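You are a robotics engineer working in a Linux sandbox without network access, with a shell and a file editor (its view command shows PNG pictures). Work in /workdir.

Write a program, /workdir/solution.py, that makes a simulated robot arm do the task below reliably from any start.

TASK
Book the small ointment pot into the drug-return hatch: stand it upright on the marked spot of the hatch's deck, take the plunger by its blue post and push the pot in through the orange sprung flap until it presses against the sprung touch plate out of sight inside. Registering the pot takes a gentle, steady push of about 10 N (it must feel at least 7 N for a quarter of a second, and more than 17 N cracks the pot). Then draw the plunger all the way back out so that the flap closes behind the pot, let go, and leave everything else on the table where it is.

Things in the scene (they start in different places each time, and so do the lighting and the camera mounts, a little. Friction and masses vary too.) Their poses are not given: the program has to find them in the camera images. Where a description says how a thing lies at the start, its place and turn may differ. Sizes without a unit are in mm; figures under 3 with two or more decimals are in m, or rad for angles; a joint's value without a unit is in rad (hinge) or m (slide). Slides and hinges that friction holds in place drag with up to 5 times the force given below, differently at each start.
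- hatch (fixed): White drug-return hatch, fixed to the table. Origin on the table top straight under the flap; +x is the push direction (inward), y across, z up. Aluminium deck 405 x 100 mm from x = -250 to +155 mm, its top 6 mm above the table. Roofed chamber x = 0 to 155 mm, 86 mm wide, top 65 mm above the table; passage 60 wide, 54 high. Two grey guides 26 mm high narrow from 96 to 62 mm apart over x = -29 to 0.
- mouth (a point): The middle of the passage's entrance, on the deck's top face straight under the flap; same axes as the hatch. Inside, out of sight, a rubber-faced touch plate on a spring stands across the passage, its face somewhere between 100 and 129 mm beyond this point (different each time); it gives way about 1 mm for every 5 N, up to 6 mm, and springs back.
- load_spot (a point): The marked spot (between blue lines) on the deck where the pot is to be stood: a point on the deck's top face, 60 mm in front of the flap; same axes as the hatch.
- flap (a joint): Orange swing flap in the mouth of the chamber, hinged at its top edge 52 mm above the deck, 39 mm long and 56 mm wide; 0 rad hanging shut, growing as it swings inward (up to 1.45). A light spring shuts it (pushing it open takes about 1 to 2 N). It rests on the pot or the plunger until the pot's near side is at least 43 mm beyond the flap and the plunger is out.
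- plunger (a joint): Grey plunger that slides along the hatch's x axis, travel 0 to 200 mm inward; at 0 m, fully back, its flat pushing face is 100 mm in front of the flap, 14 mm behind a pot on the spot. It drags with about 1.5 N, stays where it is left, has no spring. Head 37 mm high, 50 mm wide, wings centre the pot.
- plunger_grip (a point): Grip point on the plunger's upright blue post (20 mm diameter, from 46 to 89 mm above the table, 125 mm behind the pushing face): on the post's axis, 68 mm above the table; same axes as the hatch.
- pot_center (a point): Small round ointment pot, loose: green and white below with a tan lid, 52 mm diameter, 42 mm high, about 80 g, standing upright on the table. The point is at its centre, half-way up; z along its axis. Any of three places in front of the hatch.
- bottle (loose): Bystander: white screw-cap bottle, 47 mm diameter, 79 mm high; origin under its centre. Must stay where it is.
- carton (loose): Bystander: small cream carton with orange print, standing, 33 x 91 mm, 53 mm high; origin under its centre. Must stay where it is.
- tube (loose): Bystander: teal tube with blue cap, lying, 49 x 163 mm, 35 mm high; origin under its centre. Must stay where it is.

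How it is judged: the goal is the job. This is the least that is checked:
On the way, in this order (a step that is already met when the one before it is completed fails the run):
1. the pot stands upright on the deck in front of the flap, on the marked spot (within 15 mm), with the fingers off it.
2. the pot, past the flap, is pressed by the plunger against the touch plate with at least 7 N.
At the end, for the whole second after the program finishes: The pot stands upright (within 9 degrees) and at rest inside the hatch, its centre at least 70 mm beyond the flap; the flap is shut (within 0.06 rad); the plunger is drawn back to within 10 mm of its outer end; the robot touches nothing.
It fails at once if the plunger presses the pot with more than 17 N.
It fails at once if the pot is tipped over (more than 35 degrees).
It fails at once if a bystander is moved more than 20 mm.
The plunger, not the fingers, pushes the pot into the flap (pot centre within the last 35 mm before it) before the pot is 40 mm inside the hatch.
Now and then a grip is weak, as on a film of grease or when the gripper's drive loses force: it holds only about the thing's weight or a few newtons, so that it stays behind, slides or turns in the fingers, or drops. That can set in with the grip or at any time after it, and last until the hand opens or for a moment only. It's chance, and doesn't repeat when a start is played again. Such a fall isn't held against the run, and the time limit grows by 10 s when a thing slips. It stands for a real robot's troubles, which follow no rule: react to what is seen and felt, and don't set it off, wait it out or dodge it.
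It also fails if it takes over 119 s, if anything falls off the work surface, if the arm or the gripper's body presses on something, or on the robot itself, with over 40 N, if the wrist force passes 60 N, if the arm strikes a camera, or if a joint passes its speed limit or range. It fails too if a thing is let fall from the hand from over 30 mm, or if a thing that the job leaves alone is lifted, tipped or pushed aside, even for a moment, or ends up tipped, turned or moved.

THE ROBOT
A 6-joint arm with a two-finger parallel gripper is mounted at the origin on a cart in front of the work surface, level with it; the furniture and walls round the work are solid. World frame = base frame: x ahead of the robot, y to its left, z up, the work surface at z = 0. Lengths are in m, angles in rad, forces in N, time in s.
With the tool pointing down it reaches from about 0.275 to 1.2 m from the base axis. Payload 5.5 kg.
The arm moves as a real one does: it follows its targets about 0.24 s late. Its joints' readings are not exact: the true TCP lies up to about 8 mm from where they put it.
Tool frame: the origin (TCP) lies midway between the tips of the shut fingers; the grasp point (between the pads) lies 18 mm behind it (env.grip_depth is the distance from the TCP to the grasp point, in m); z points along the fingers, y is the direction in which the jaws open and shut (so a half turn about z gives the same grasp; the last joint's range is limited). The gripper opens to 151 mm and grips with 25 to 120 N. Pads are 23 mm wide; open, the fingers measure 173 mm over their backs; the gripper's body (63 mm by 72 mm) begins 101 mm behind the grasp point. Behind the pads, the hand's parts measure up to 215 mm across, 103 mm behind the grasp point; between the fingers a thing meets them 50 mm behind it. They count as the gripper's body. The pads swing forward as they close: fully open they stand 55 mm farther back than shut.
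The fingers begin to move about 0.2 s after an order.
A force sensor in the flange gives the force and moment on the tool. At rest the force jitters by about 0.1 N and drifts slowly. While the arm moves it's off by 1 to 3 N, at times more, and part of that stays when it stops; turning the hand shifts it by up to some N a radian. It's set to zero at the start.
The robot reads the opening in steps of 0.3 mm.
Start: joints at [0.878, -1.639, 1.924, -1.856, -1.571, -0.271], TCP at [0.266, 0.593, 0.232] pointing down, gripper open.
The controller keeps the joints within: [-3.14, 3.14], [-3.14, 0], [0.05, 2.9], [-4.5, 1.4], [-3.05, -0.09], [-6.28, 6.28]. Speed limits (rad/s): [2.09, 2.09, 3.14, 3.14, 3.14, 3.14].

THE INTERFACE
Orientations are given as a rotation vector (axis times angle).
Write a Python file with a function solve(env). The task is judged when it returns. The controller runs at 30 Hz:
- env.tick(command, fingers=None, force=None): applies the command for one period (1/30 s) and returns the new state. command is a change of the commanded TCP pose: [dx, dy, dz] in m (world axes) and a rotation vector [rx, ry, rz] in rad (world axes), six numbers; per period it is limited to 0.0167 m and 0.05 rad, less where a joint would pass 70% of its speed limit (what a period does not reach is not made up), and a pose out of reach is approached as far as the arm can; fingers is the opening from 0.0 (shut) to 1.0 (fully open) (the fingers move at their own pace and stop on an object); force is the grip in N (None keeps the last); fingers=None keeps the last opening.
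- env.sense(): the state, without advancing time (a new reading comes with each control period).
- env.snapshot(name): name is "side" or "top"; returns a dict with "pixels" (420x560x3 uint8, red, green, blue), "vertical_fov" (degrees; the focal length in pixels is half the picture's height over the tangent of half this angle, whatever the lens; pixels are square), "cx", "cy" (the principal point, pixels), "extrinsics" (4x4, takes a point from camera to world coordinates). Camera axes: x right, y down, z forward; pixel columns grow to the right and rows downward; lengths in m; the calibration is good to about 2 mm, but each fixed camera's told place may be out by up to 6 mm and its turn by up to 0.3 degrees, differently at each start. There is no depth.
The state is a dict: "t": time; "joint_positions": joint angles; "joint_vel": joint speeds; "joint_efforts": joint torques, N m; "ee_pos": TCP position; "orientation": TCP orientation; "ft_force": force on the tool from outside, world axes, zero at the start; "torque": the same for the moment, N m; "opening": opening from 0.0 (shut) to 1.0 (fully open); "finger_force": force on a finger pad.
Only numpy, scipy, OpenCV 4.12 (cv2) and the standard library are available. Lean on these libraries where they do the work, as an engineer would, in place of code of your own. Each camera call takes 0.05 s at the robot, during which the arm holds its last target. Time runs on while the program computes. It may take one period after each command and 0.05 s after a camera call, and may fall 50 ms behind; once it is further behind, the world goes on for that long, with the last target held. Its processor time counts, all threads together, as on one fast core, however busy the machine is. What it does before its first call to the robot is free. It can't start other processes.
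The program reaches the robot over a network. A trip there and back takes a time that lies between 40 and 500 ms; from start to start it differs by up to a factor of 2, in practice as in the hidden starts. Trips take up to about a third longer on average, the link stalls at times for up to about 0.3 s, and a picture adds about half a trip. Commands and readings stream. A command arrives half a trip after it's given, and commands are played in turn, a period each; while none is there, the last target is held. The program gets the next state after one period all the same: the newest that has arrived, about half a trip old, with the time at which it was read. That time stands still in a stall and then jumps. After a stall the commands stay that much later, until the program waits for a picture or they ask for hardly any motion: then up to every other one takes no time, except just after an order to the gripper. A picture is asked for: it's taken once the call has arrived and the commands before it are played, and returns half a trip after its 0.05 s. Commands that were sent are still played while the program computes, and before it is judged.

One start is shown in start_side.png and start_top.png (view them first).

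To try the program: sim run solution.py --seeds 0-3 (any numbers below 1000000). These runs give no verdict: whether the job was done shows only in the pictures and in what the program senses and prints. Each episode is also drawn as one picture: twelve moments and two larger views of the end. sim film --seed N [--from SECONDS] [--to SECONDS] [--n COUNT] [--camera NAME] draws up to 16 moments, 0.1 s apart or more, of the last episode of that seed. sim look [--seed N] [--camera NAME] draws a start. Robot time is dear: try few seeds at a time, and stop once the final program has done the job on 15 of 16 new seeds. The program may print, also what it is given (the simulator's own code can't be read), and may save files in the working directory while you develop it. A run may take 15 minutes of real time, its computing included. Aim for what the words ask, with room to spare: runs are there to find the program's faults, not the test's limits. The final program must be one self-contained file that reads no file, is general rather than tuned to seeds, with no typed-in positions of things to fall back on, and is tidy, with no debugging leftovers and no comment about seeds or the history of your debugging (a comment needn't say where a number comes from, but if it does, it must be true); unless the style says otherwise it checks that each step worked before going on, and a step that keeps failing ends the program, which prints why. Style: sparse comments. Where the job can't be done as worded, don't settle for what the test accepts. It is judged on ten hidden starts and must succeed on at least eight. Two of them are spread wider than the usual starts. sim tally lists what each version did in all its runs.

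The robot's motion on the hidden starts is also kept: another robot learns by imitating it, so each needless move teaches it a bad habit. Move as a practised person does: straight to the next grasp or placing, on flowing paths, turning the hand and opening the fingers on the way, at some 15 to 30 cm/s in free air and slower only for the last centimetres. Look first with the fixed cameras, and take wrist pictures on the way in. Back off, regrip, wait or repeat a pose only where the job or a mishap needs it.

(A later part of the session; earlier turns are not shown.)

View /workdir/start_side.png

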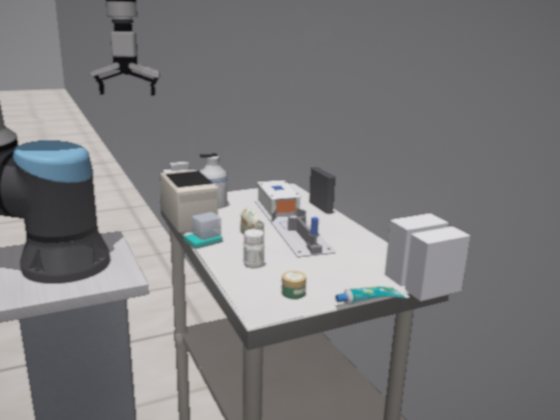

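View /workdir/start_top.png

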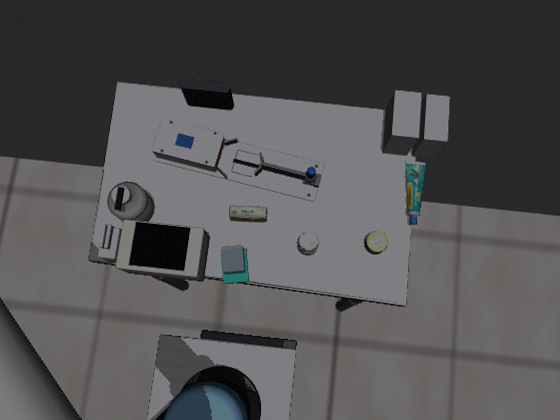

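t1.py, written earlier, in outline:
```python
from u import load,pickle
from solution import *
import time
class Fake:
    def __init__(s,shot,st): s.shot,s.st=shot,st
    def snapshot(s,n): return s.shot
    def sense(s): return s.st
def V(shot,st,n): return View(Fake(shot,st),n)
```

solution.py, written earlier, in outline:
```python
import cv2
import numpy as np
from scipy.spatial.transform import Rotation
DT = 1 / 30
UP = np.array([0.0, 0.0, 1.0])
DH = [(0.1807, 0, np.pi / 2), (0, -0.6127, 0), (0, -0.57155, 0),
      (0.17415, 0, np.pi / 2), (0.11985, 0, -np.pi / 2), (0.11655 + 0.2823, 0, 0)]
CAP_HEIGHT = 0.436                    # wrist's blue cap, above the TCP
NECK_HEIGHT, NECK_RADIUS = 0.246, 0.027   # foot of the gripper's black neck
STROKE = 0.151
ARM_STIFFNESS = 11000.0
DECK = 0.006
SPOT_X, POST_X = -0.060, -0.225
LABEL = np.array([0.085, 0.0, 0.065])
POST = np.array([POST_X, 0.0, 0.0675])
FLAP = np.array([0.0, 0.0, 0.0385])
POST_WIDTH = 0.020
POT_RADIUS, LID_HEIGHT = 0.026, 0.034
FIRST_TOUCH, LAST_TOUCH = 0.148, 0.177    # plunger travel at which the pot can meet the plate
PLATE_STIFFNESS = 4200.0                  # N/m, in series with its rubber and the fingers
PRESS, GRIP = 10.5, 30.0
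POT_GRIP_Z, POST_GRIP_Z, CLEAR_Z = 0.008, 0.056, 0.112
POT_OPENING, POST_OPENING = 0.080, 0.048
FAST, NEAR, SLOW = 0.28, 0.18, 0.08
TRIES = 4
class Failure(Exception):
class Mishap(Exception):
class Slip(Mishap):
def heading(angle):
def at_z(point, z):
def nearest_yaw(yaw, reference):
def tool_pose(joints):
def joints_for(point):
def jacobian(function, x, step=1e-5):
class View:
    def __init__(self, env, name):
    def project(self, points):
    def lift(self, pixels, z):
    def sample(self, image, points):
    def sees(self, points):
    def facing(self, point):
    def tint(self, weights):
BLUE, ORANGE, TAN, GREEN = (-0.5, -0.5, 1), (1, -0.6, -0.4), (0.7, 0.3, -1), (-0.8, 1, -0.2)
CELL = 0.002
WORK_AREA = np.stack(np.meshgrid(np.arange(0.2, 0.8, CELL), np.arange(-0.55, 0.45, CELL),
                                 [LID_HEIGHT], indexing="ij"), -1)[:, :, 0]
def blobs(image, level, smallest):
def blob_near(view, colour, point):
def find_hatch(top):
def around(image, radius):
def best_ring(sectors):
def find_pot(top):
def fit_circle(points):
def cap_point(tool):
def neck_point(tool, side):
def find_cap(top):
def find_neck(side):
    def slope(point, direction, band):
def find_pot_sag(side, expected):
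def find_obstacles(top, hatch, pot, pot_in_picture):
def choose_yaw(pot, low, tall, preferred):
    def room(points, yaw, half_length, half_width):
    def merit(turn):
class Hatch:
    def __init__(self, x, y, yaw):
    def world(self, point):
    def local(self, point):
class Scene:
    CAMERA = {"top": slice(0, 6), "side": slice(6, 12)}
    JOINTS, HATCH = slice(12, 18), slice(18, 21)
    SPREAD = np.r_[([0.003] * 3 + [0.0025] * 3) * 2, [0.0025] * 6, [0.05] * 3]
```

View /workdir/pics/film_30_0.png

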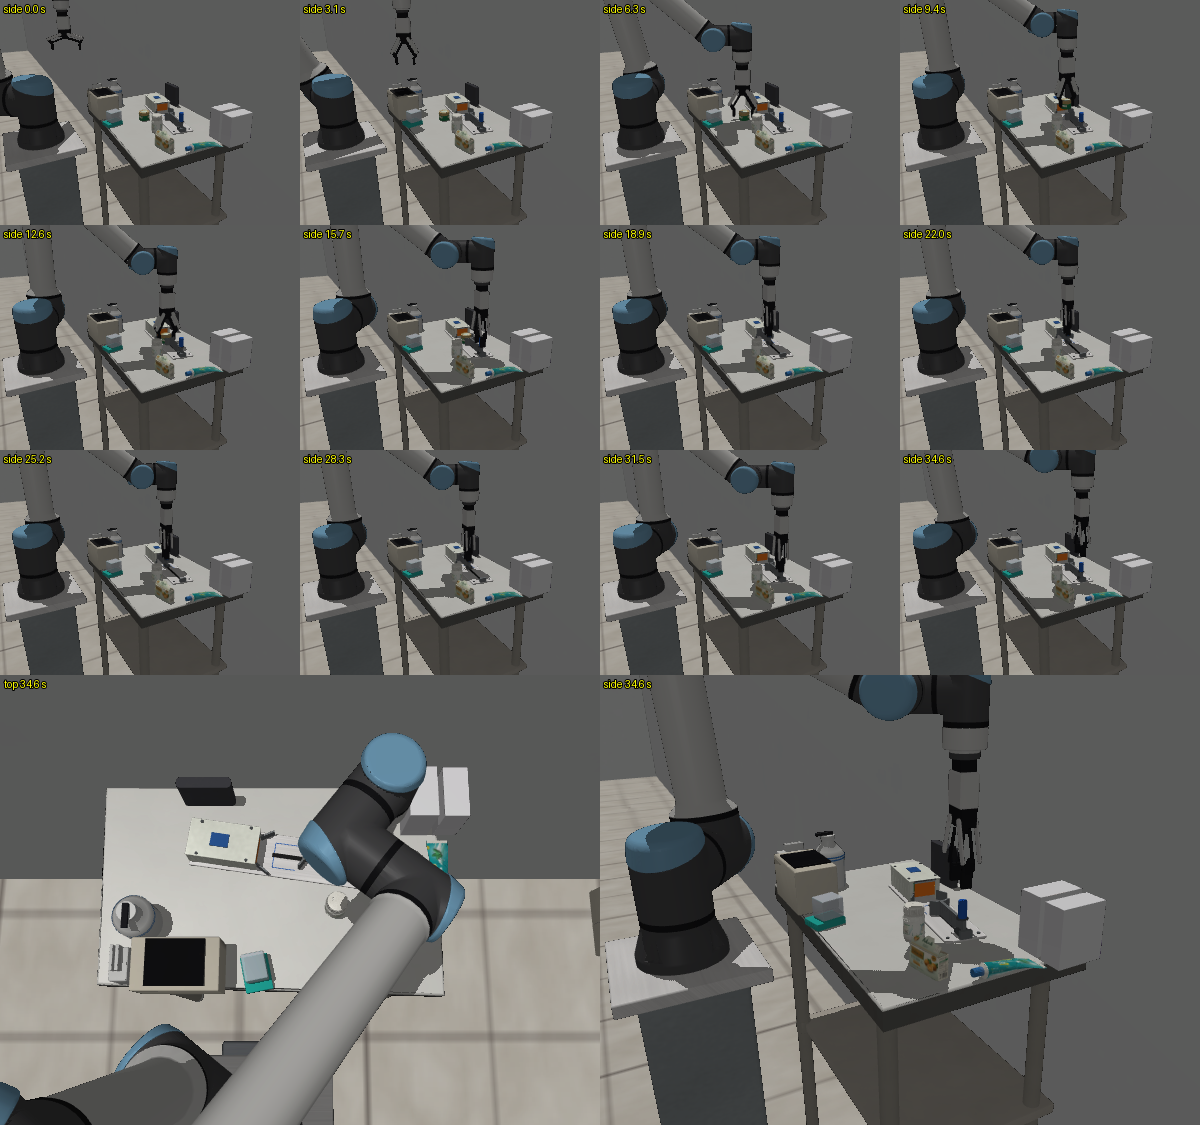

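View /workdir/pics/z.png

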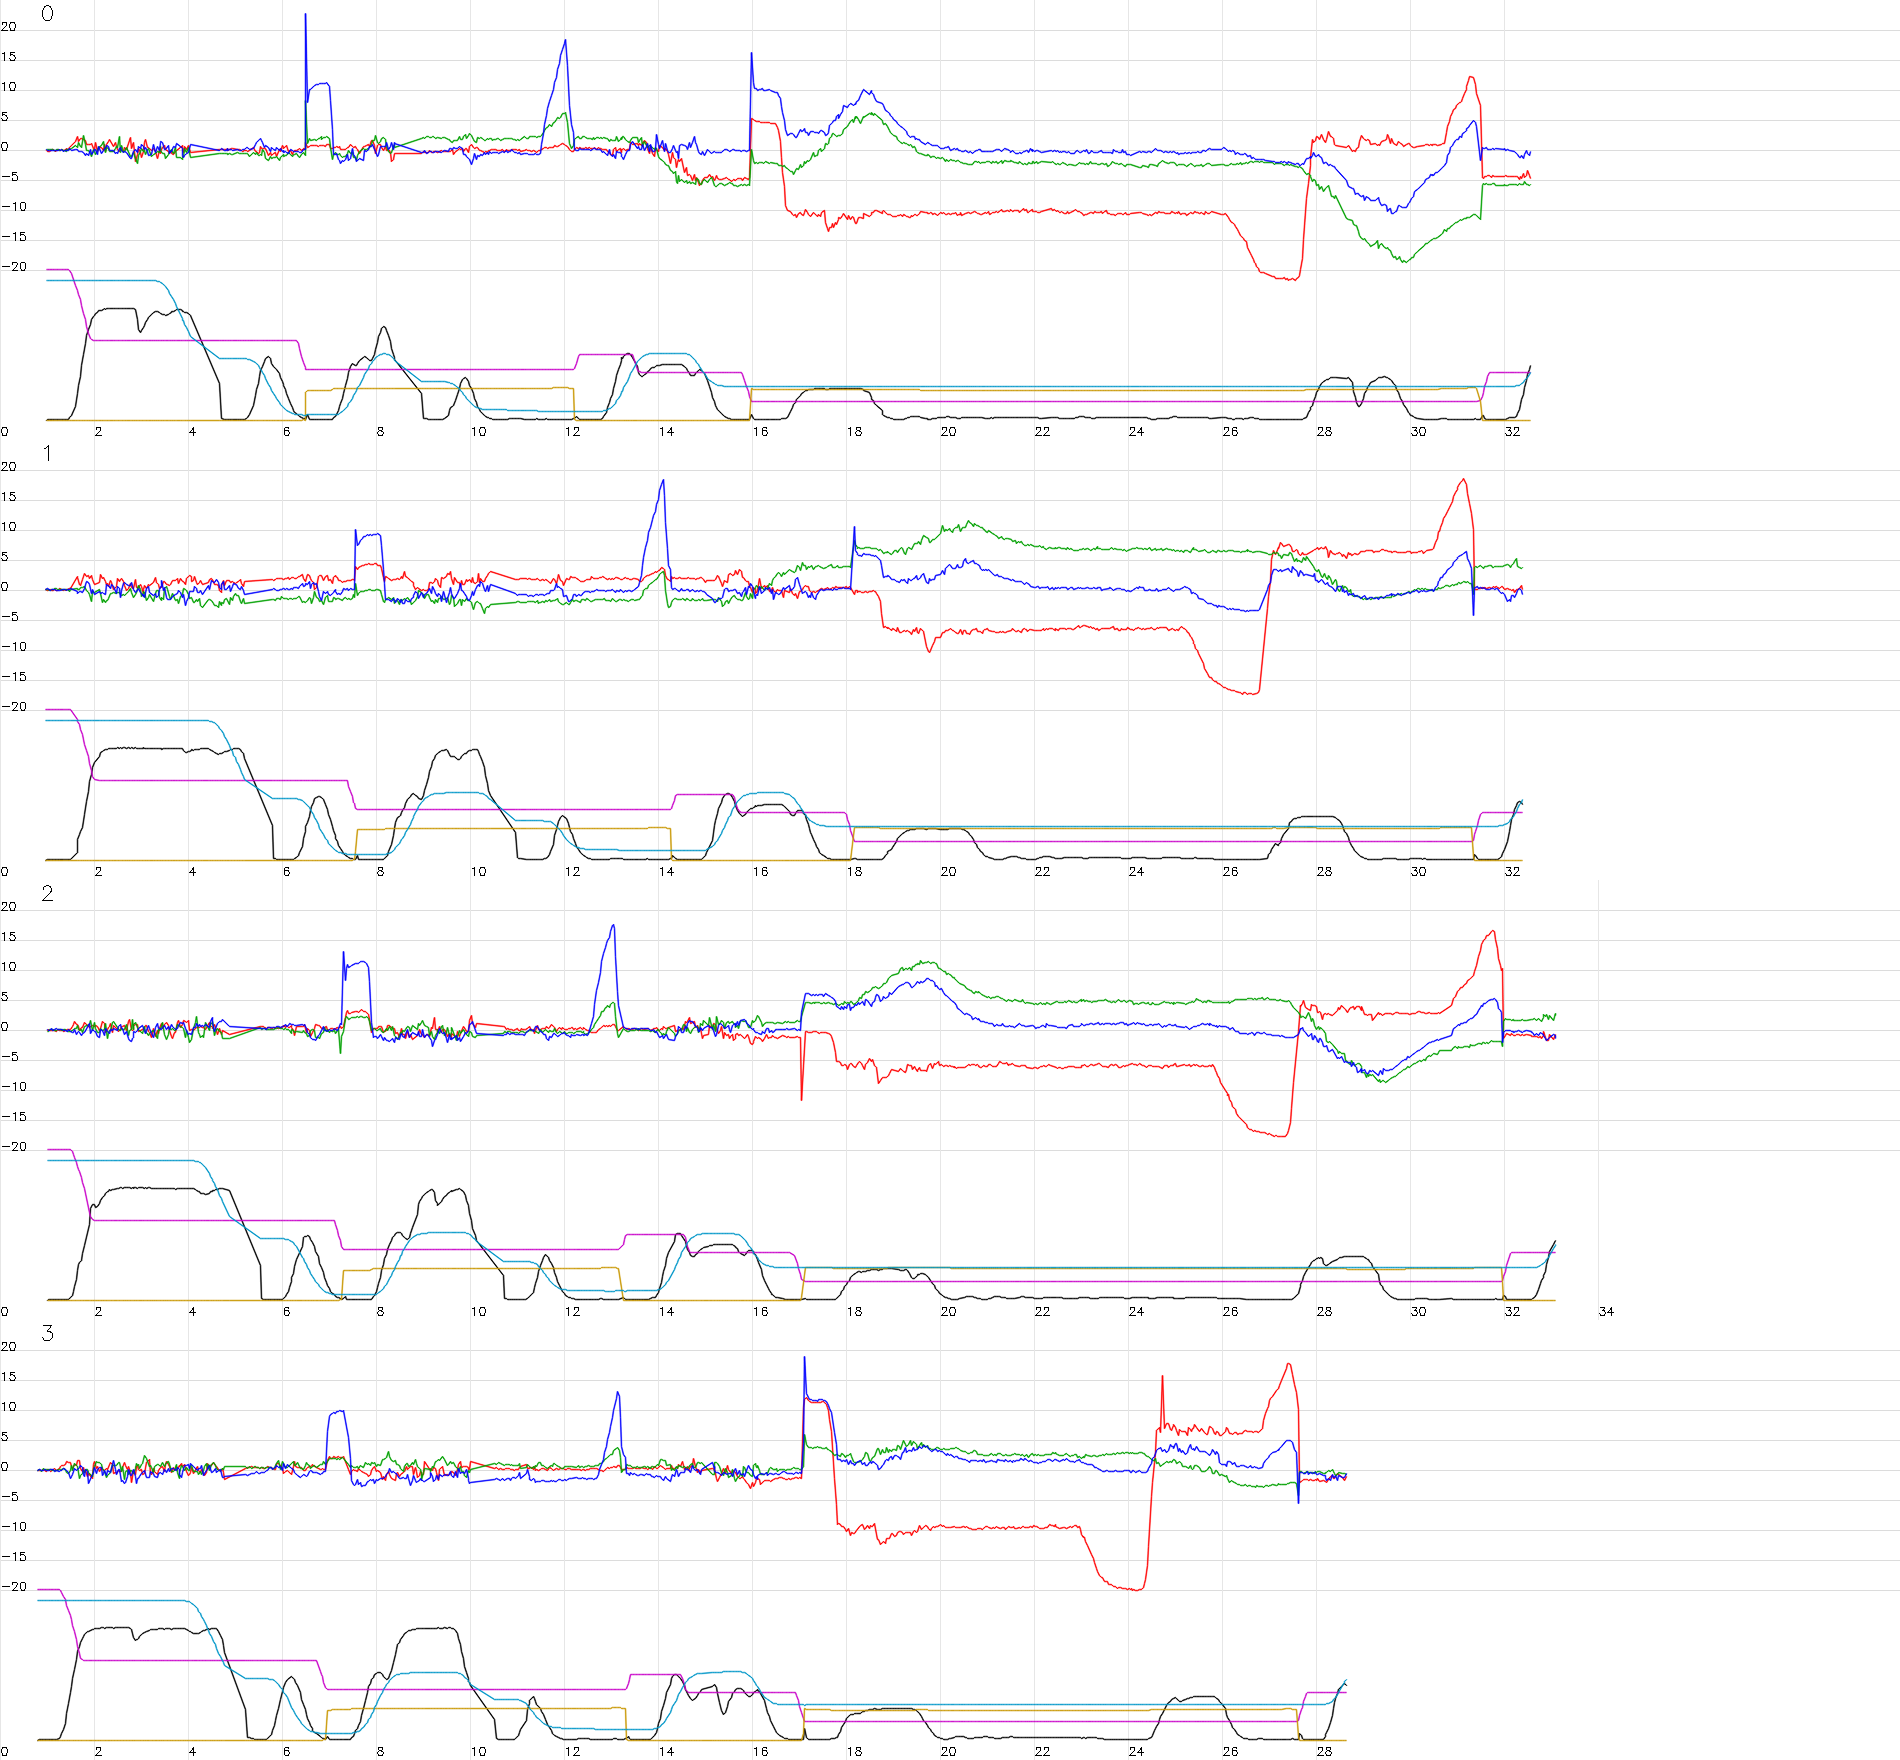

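```bash
cd /workdir; cat > fit.py <<'E'
from t1 import *
import glob,sys,re
from solution import Scene
eps={}
def ep(top,side):
    k=round(top.eye[0],6)
    if k not in eps:
        l,p=find_hatch(top);sc=Scene(top,side)
        eps[k]=dict(x0=np.r_[np.zeros(18),sc.told_hatch.origin[:2],sc.told_hatch.yaw],o=[('label',top,l),('post',top,p),('post',side,blob_near(side,BLUE,sc.told_hatch.world(POST))[1]),('neck',side,find_neck(side))],c=[],sc=sc)
    return eps[k]
def hand(e,v): e['o'].append(('cap',v,find_cap(v)) if v.name=='top' else ('neck',v,find_neck(v)))
for s in range(16):
    d=load(s);ep(V(d['top'],d['s'],'top'),V(d['side'],d['s'],'side'))
for k in ('890362','042865','049544'):
    L,pics,*_=pickle.load(open(f'data/p{k}.pkl','rb'))
    e=ep(V(pics[0][1],pics[0][3],'top'),V(pics[0][2],pics[0][3],'side'))
    for p in pics[1:]: hand(e,V(p[1],p[3],'top'));hand(e,V(p[2],p[3],'side'))
for f in glob.glob('data/run*.pkl'):
    d=pickle.load(open(f,'rb'));vs=[V(p,st,n) for n,p,st,_ in d['pics']];e=ep(vs[0],vs[1])
    for v in vs[2:]: hand(e,v)
    H=Hatch(*d['x'][18:]);S=[s for _,_,s in d['log'] if 17<s['opening']*151<21 and s['finger_force']>25]
    if len(S)<100: continue
    x=np.array([H.local(s['ee_pos'])[0] for s in S]);F=np.array([s['ft_force']@H.axis for s in S]);im=x.argmax()
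    back=[i for i in range(im,len(S)) if x[i]<-.205];base=np.median(F[im+20:back[0]])
    i=next((i for i in back if F[i]>base+3),None)
    if i is not None: e['c'].append(('stop',S[i]['joint_positions']))
    a,b=np.argmax(x>-.215),np.argmax(x>-.080)
    e['c'].append(('line',S[a]['joint_positions'],S[b]['joint_positions']))
names='cap_h cap_r cap_t neck_h neck_x neck_y postz_top postz_side label_x k_top k_side stop'.split()
gs=np.array([.01,.003,.003,.01,.003,.003,.01,.005,.003,.03,.03,float(sys.argv[1])])
if len(sys.argv)>2:
    for n in sys.argv[2:]: gs[names.index(n)]=1e-7
def res(e,z):
    x,g=e['x0']+z[:21],z[21:];H=Hatch(*x[18:]);r=[]
    for kind,v,pix in e['o']:
        if pix is None: continue
        if kind=='label':P,n=H.world(LABEL+[g[8],0,0]),.3
        elif kind=='post':P,n=H.world(POST+UP*g[6 if v.name=='top' else 7]),.4
        else:
            T=tool_pose(v.joints+x[12:18])
            if kind=='cap':P,n=cap_point(T)+g[0]*UP+g[1]*heading(v.joints[0])+g[2]*heading(v.joints[0]+np.pi/2),.6
            else:P,n=neck_point(T,v)+g[3]*UP+g[4]*T[:3,0]+g[5]*T[:3,1],.4
        u=(v.project(e['sc'].as_told(v,P,x))-v.centre)/v.focal
        u=u*(1+g[9 if v.name=='top' else 10]*(u@u))*v.focal+v.centre
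        r+=list((u-pix)/n)
    for c in e['c']:
        P=[H.local(tool_pose(q+x[12:18])[:3,3]) for q in c[1:]]
        if c[0]=='stop': r.append((P[0][0]-POST_X-g[11])/.0005)
        else: r+=list((P[1]-P[0])[1:]/.0002)
    return np.array(r)
A=np.diag(1/gs**2);b=np.zeros(len(gs));keep=[]
for e in eps.values():
    r,J=jacobian(lambda z:res(e,z),np.zeros(21+len(gs)));Jx,Jg=J[:,:21],J[:,21:]
    W=np.linalg.inv(Jx@np.diag(Scene.SPREAD**2)@Jx.T+np.eye(len(r)));A+=Jg.T@W@Jg;b-=Jg.T@W@r;keep.append((r,Jg,W,Jx))
g=np.linalg.solve(A,b);sd=np.sqrt(np.diag(np.linalg.inv(A)))
for n,v,s in zip(names,g,sd):print(n,'%.1f +- %.1f'%(v*1000,s*1000))
print('chi2',sum(r@W@r for r,Jg,W,_ in keep),sum((r+Jg@g)@W@(r+Jg@g) for r,Jg,W,_ in keep),'n',sum(len(k[0]) for k in keep))
E
python3 fit.py .0005; python3 fit.py .0005 cap_r cap_t neck_x neck_y label_x
```

```text
cap_h 8.3 +- 3.1
cap_r -3.3 +- 1.2
cap_t -0.7 +- 0.8
neck_h -1.5 +- 1.2
neck_x 2.1 +- 0.9
neck_y -1.1 +- 0.4
postz_top -2.7 +- 2.2
postz_side -2.0 +- 1.2
label_x 0.3 +- 0.5
k_top -10.1 +- 24.4
k_side -14.6 +- 5.9
stop 0.6 +- 0.5
chi2 228.2966045324045 184.897347139104 n 224
cap_h 0.5 +- 1.7
cap_r -0.0 +- 0.0
cap_t -0.0 +- 0.0
neck_h -1.4 +- 1.2
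neck_x 0.0 +- 0.0
neck_y -0.0 +- 0.0
postz_top 0.6 +- 2.0
postz_side -1.8 +- 1.2
label_x -0.0 +- 0.0
k_top 6.7 +- 17.5
k_side -20.4 +- 5.4
stop 0.6 +- 0.4
chi2 228.2966045324045 207.16206229693384 n 224
```

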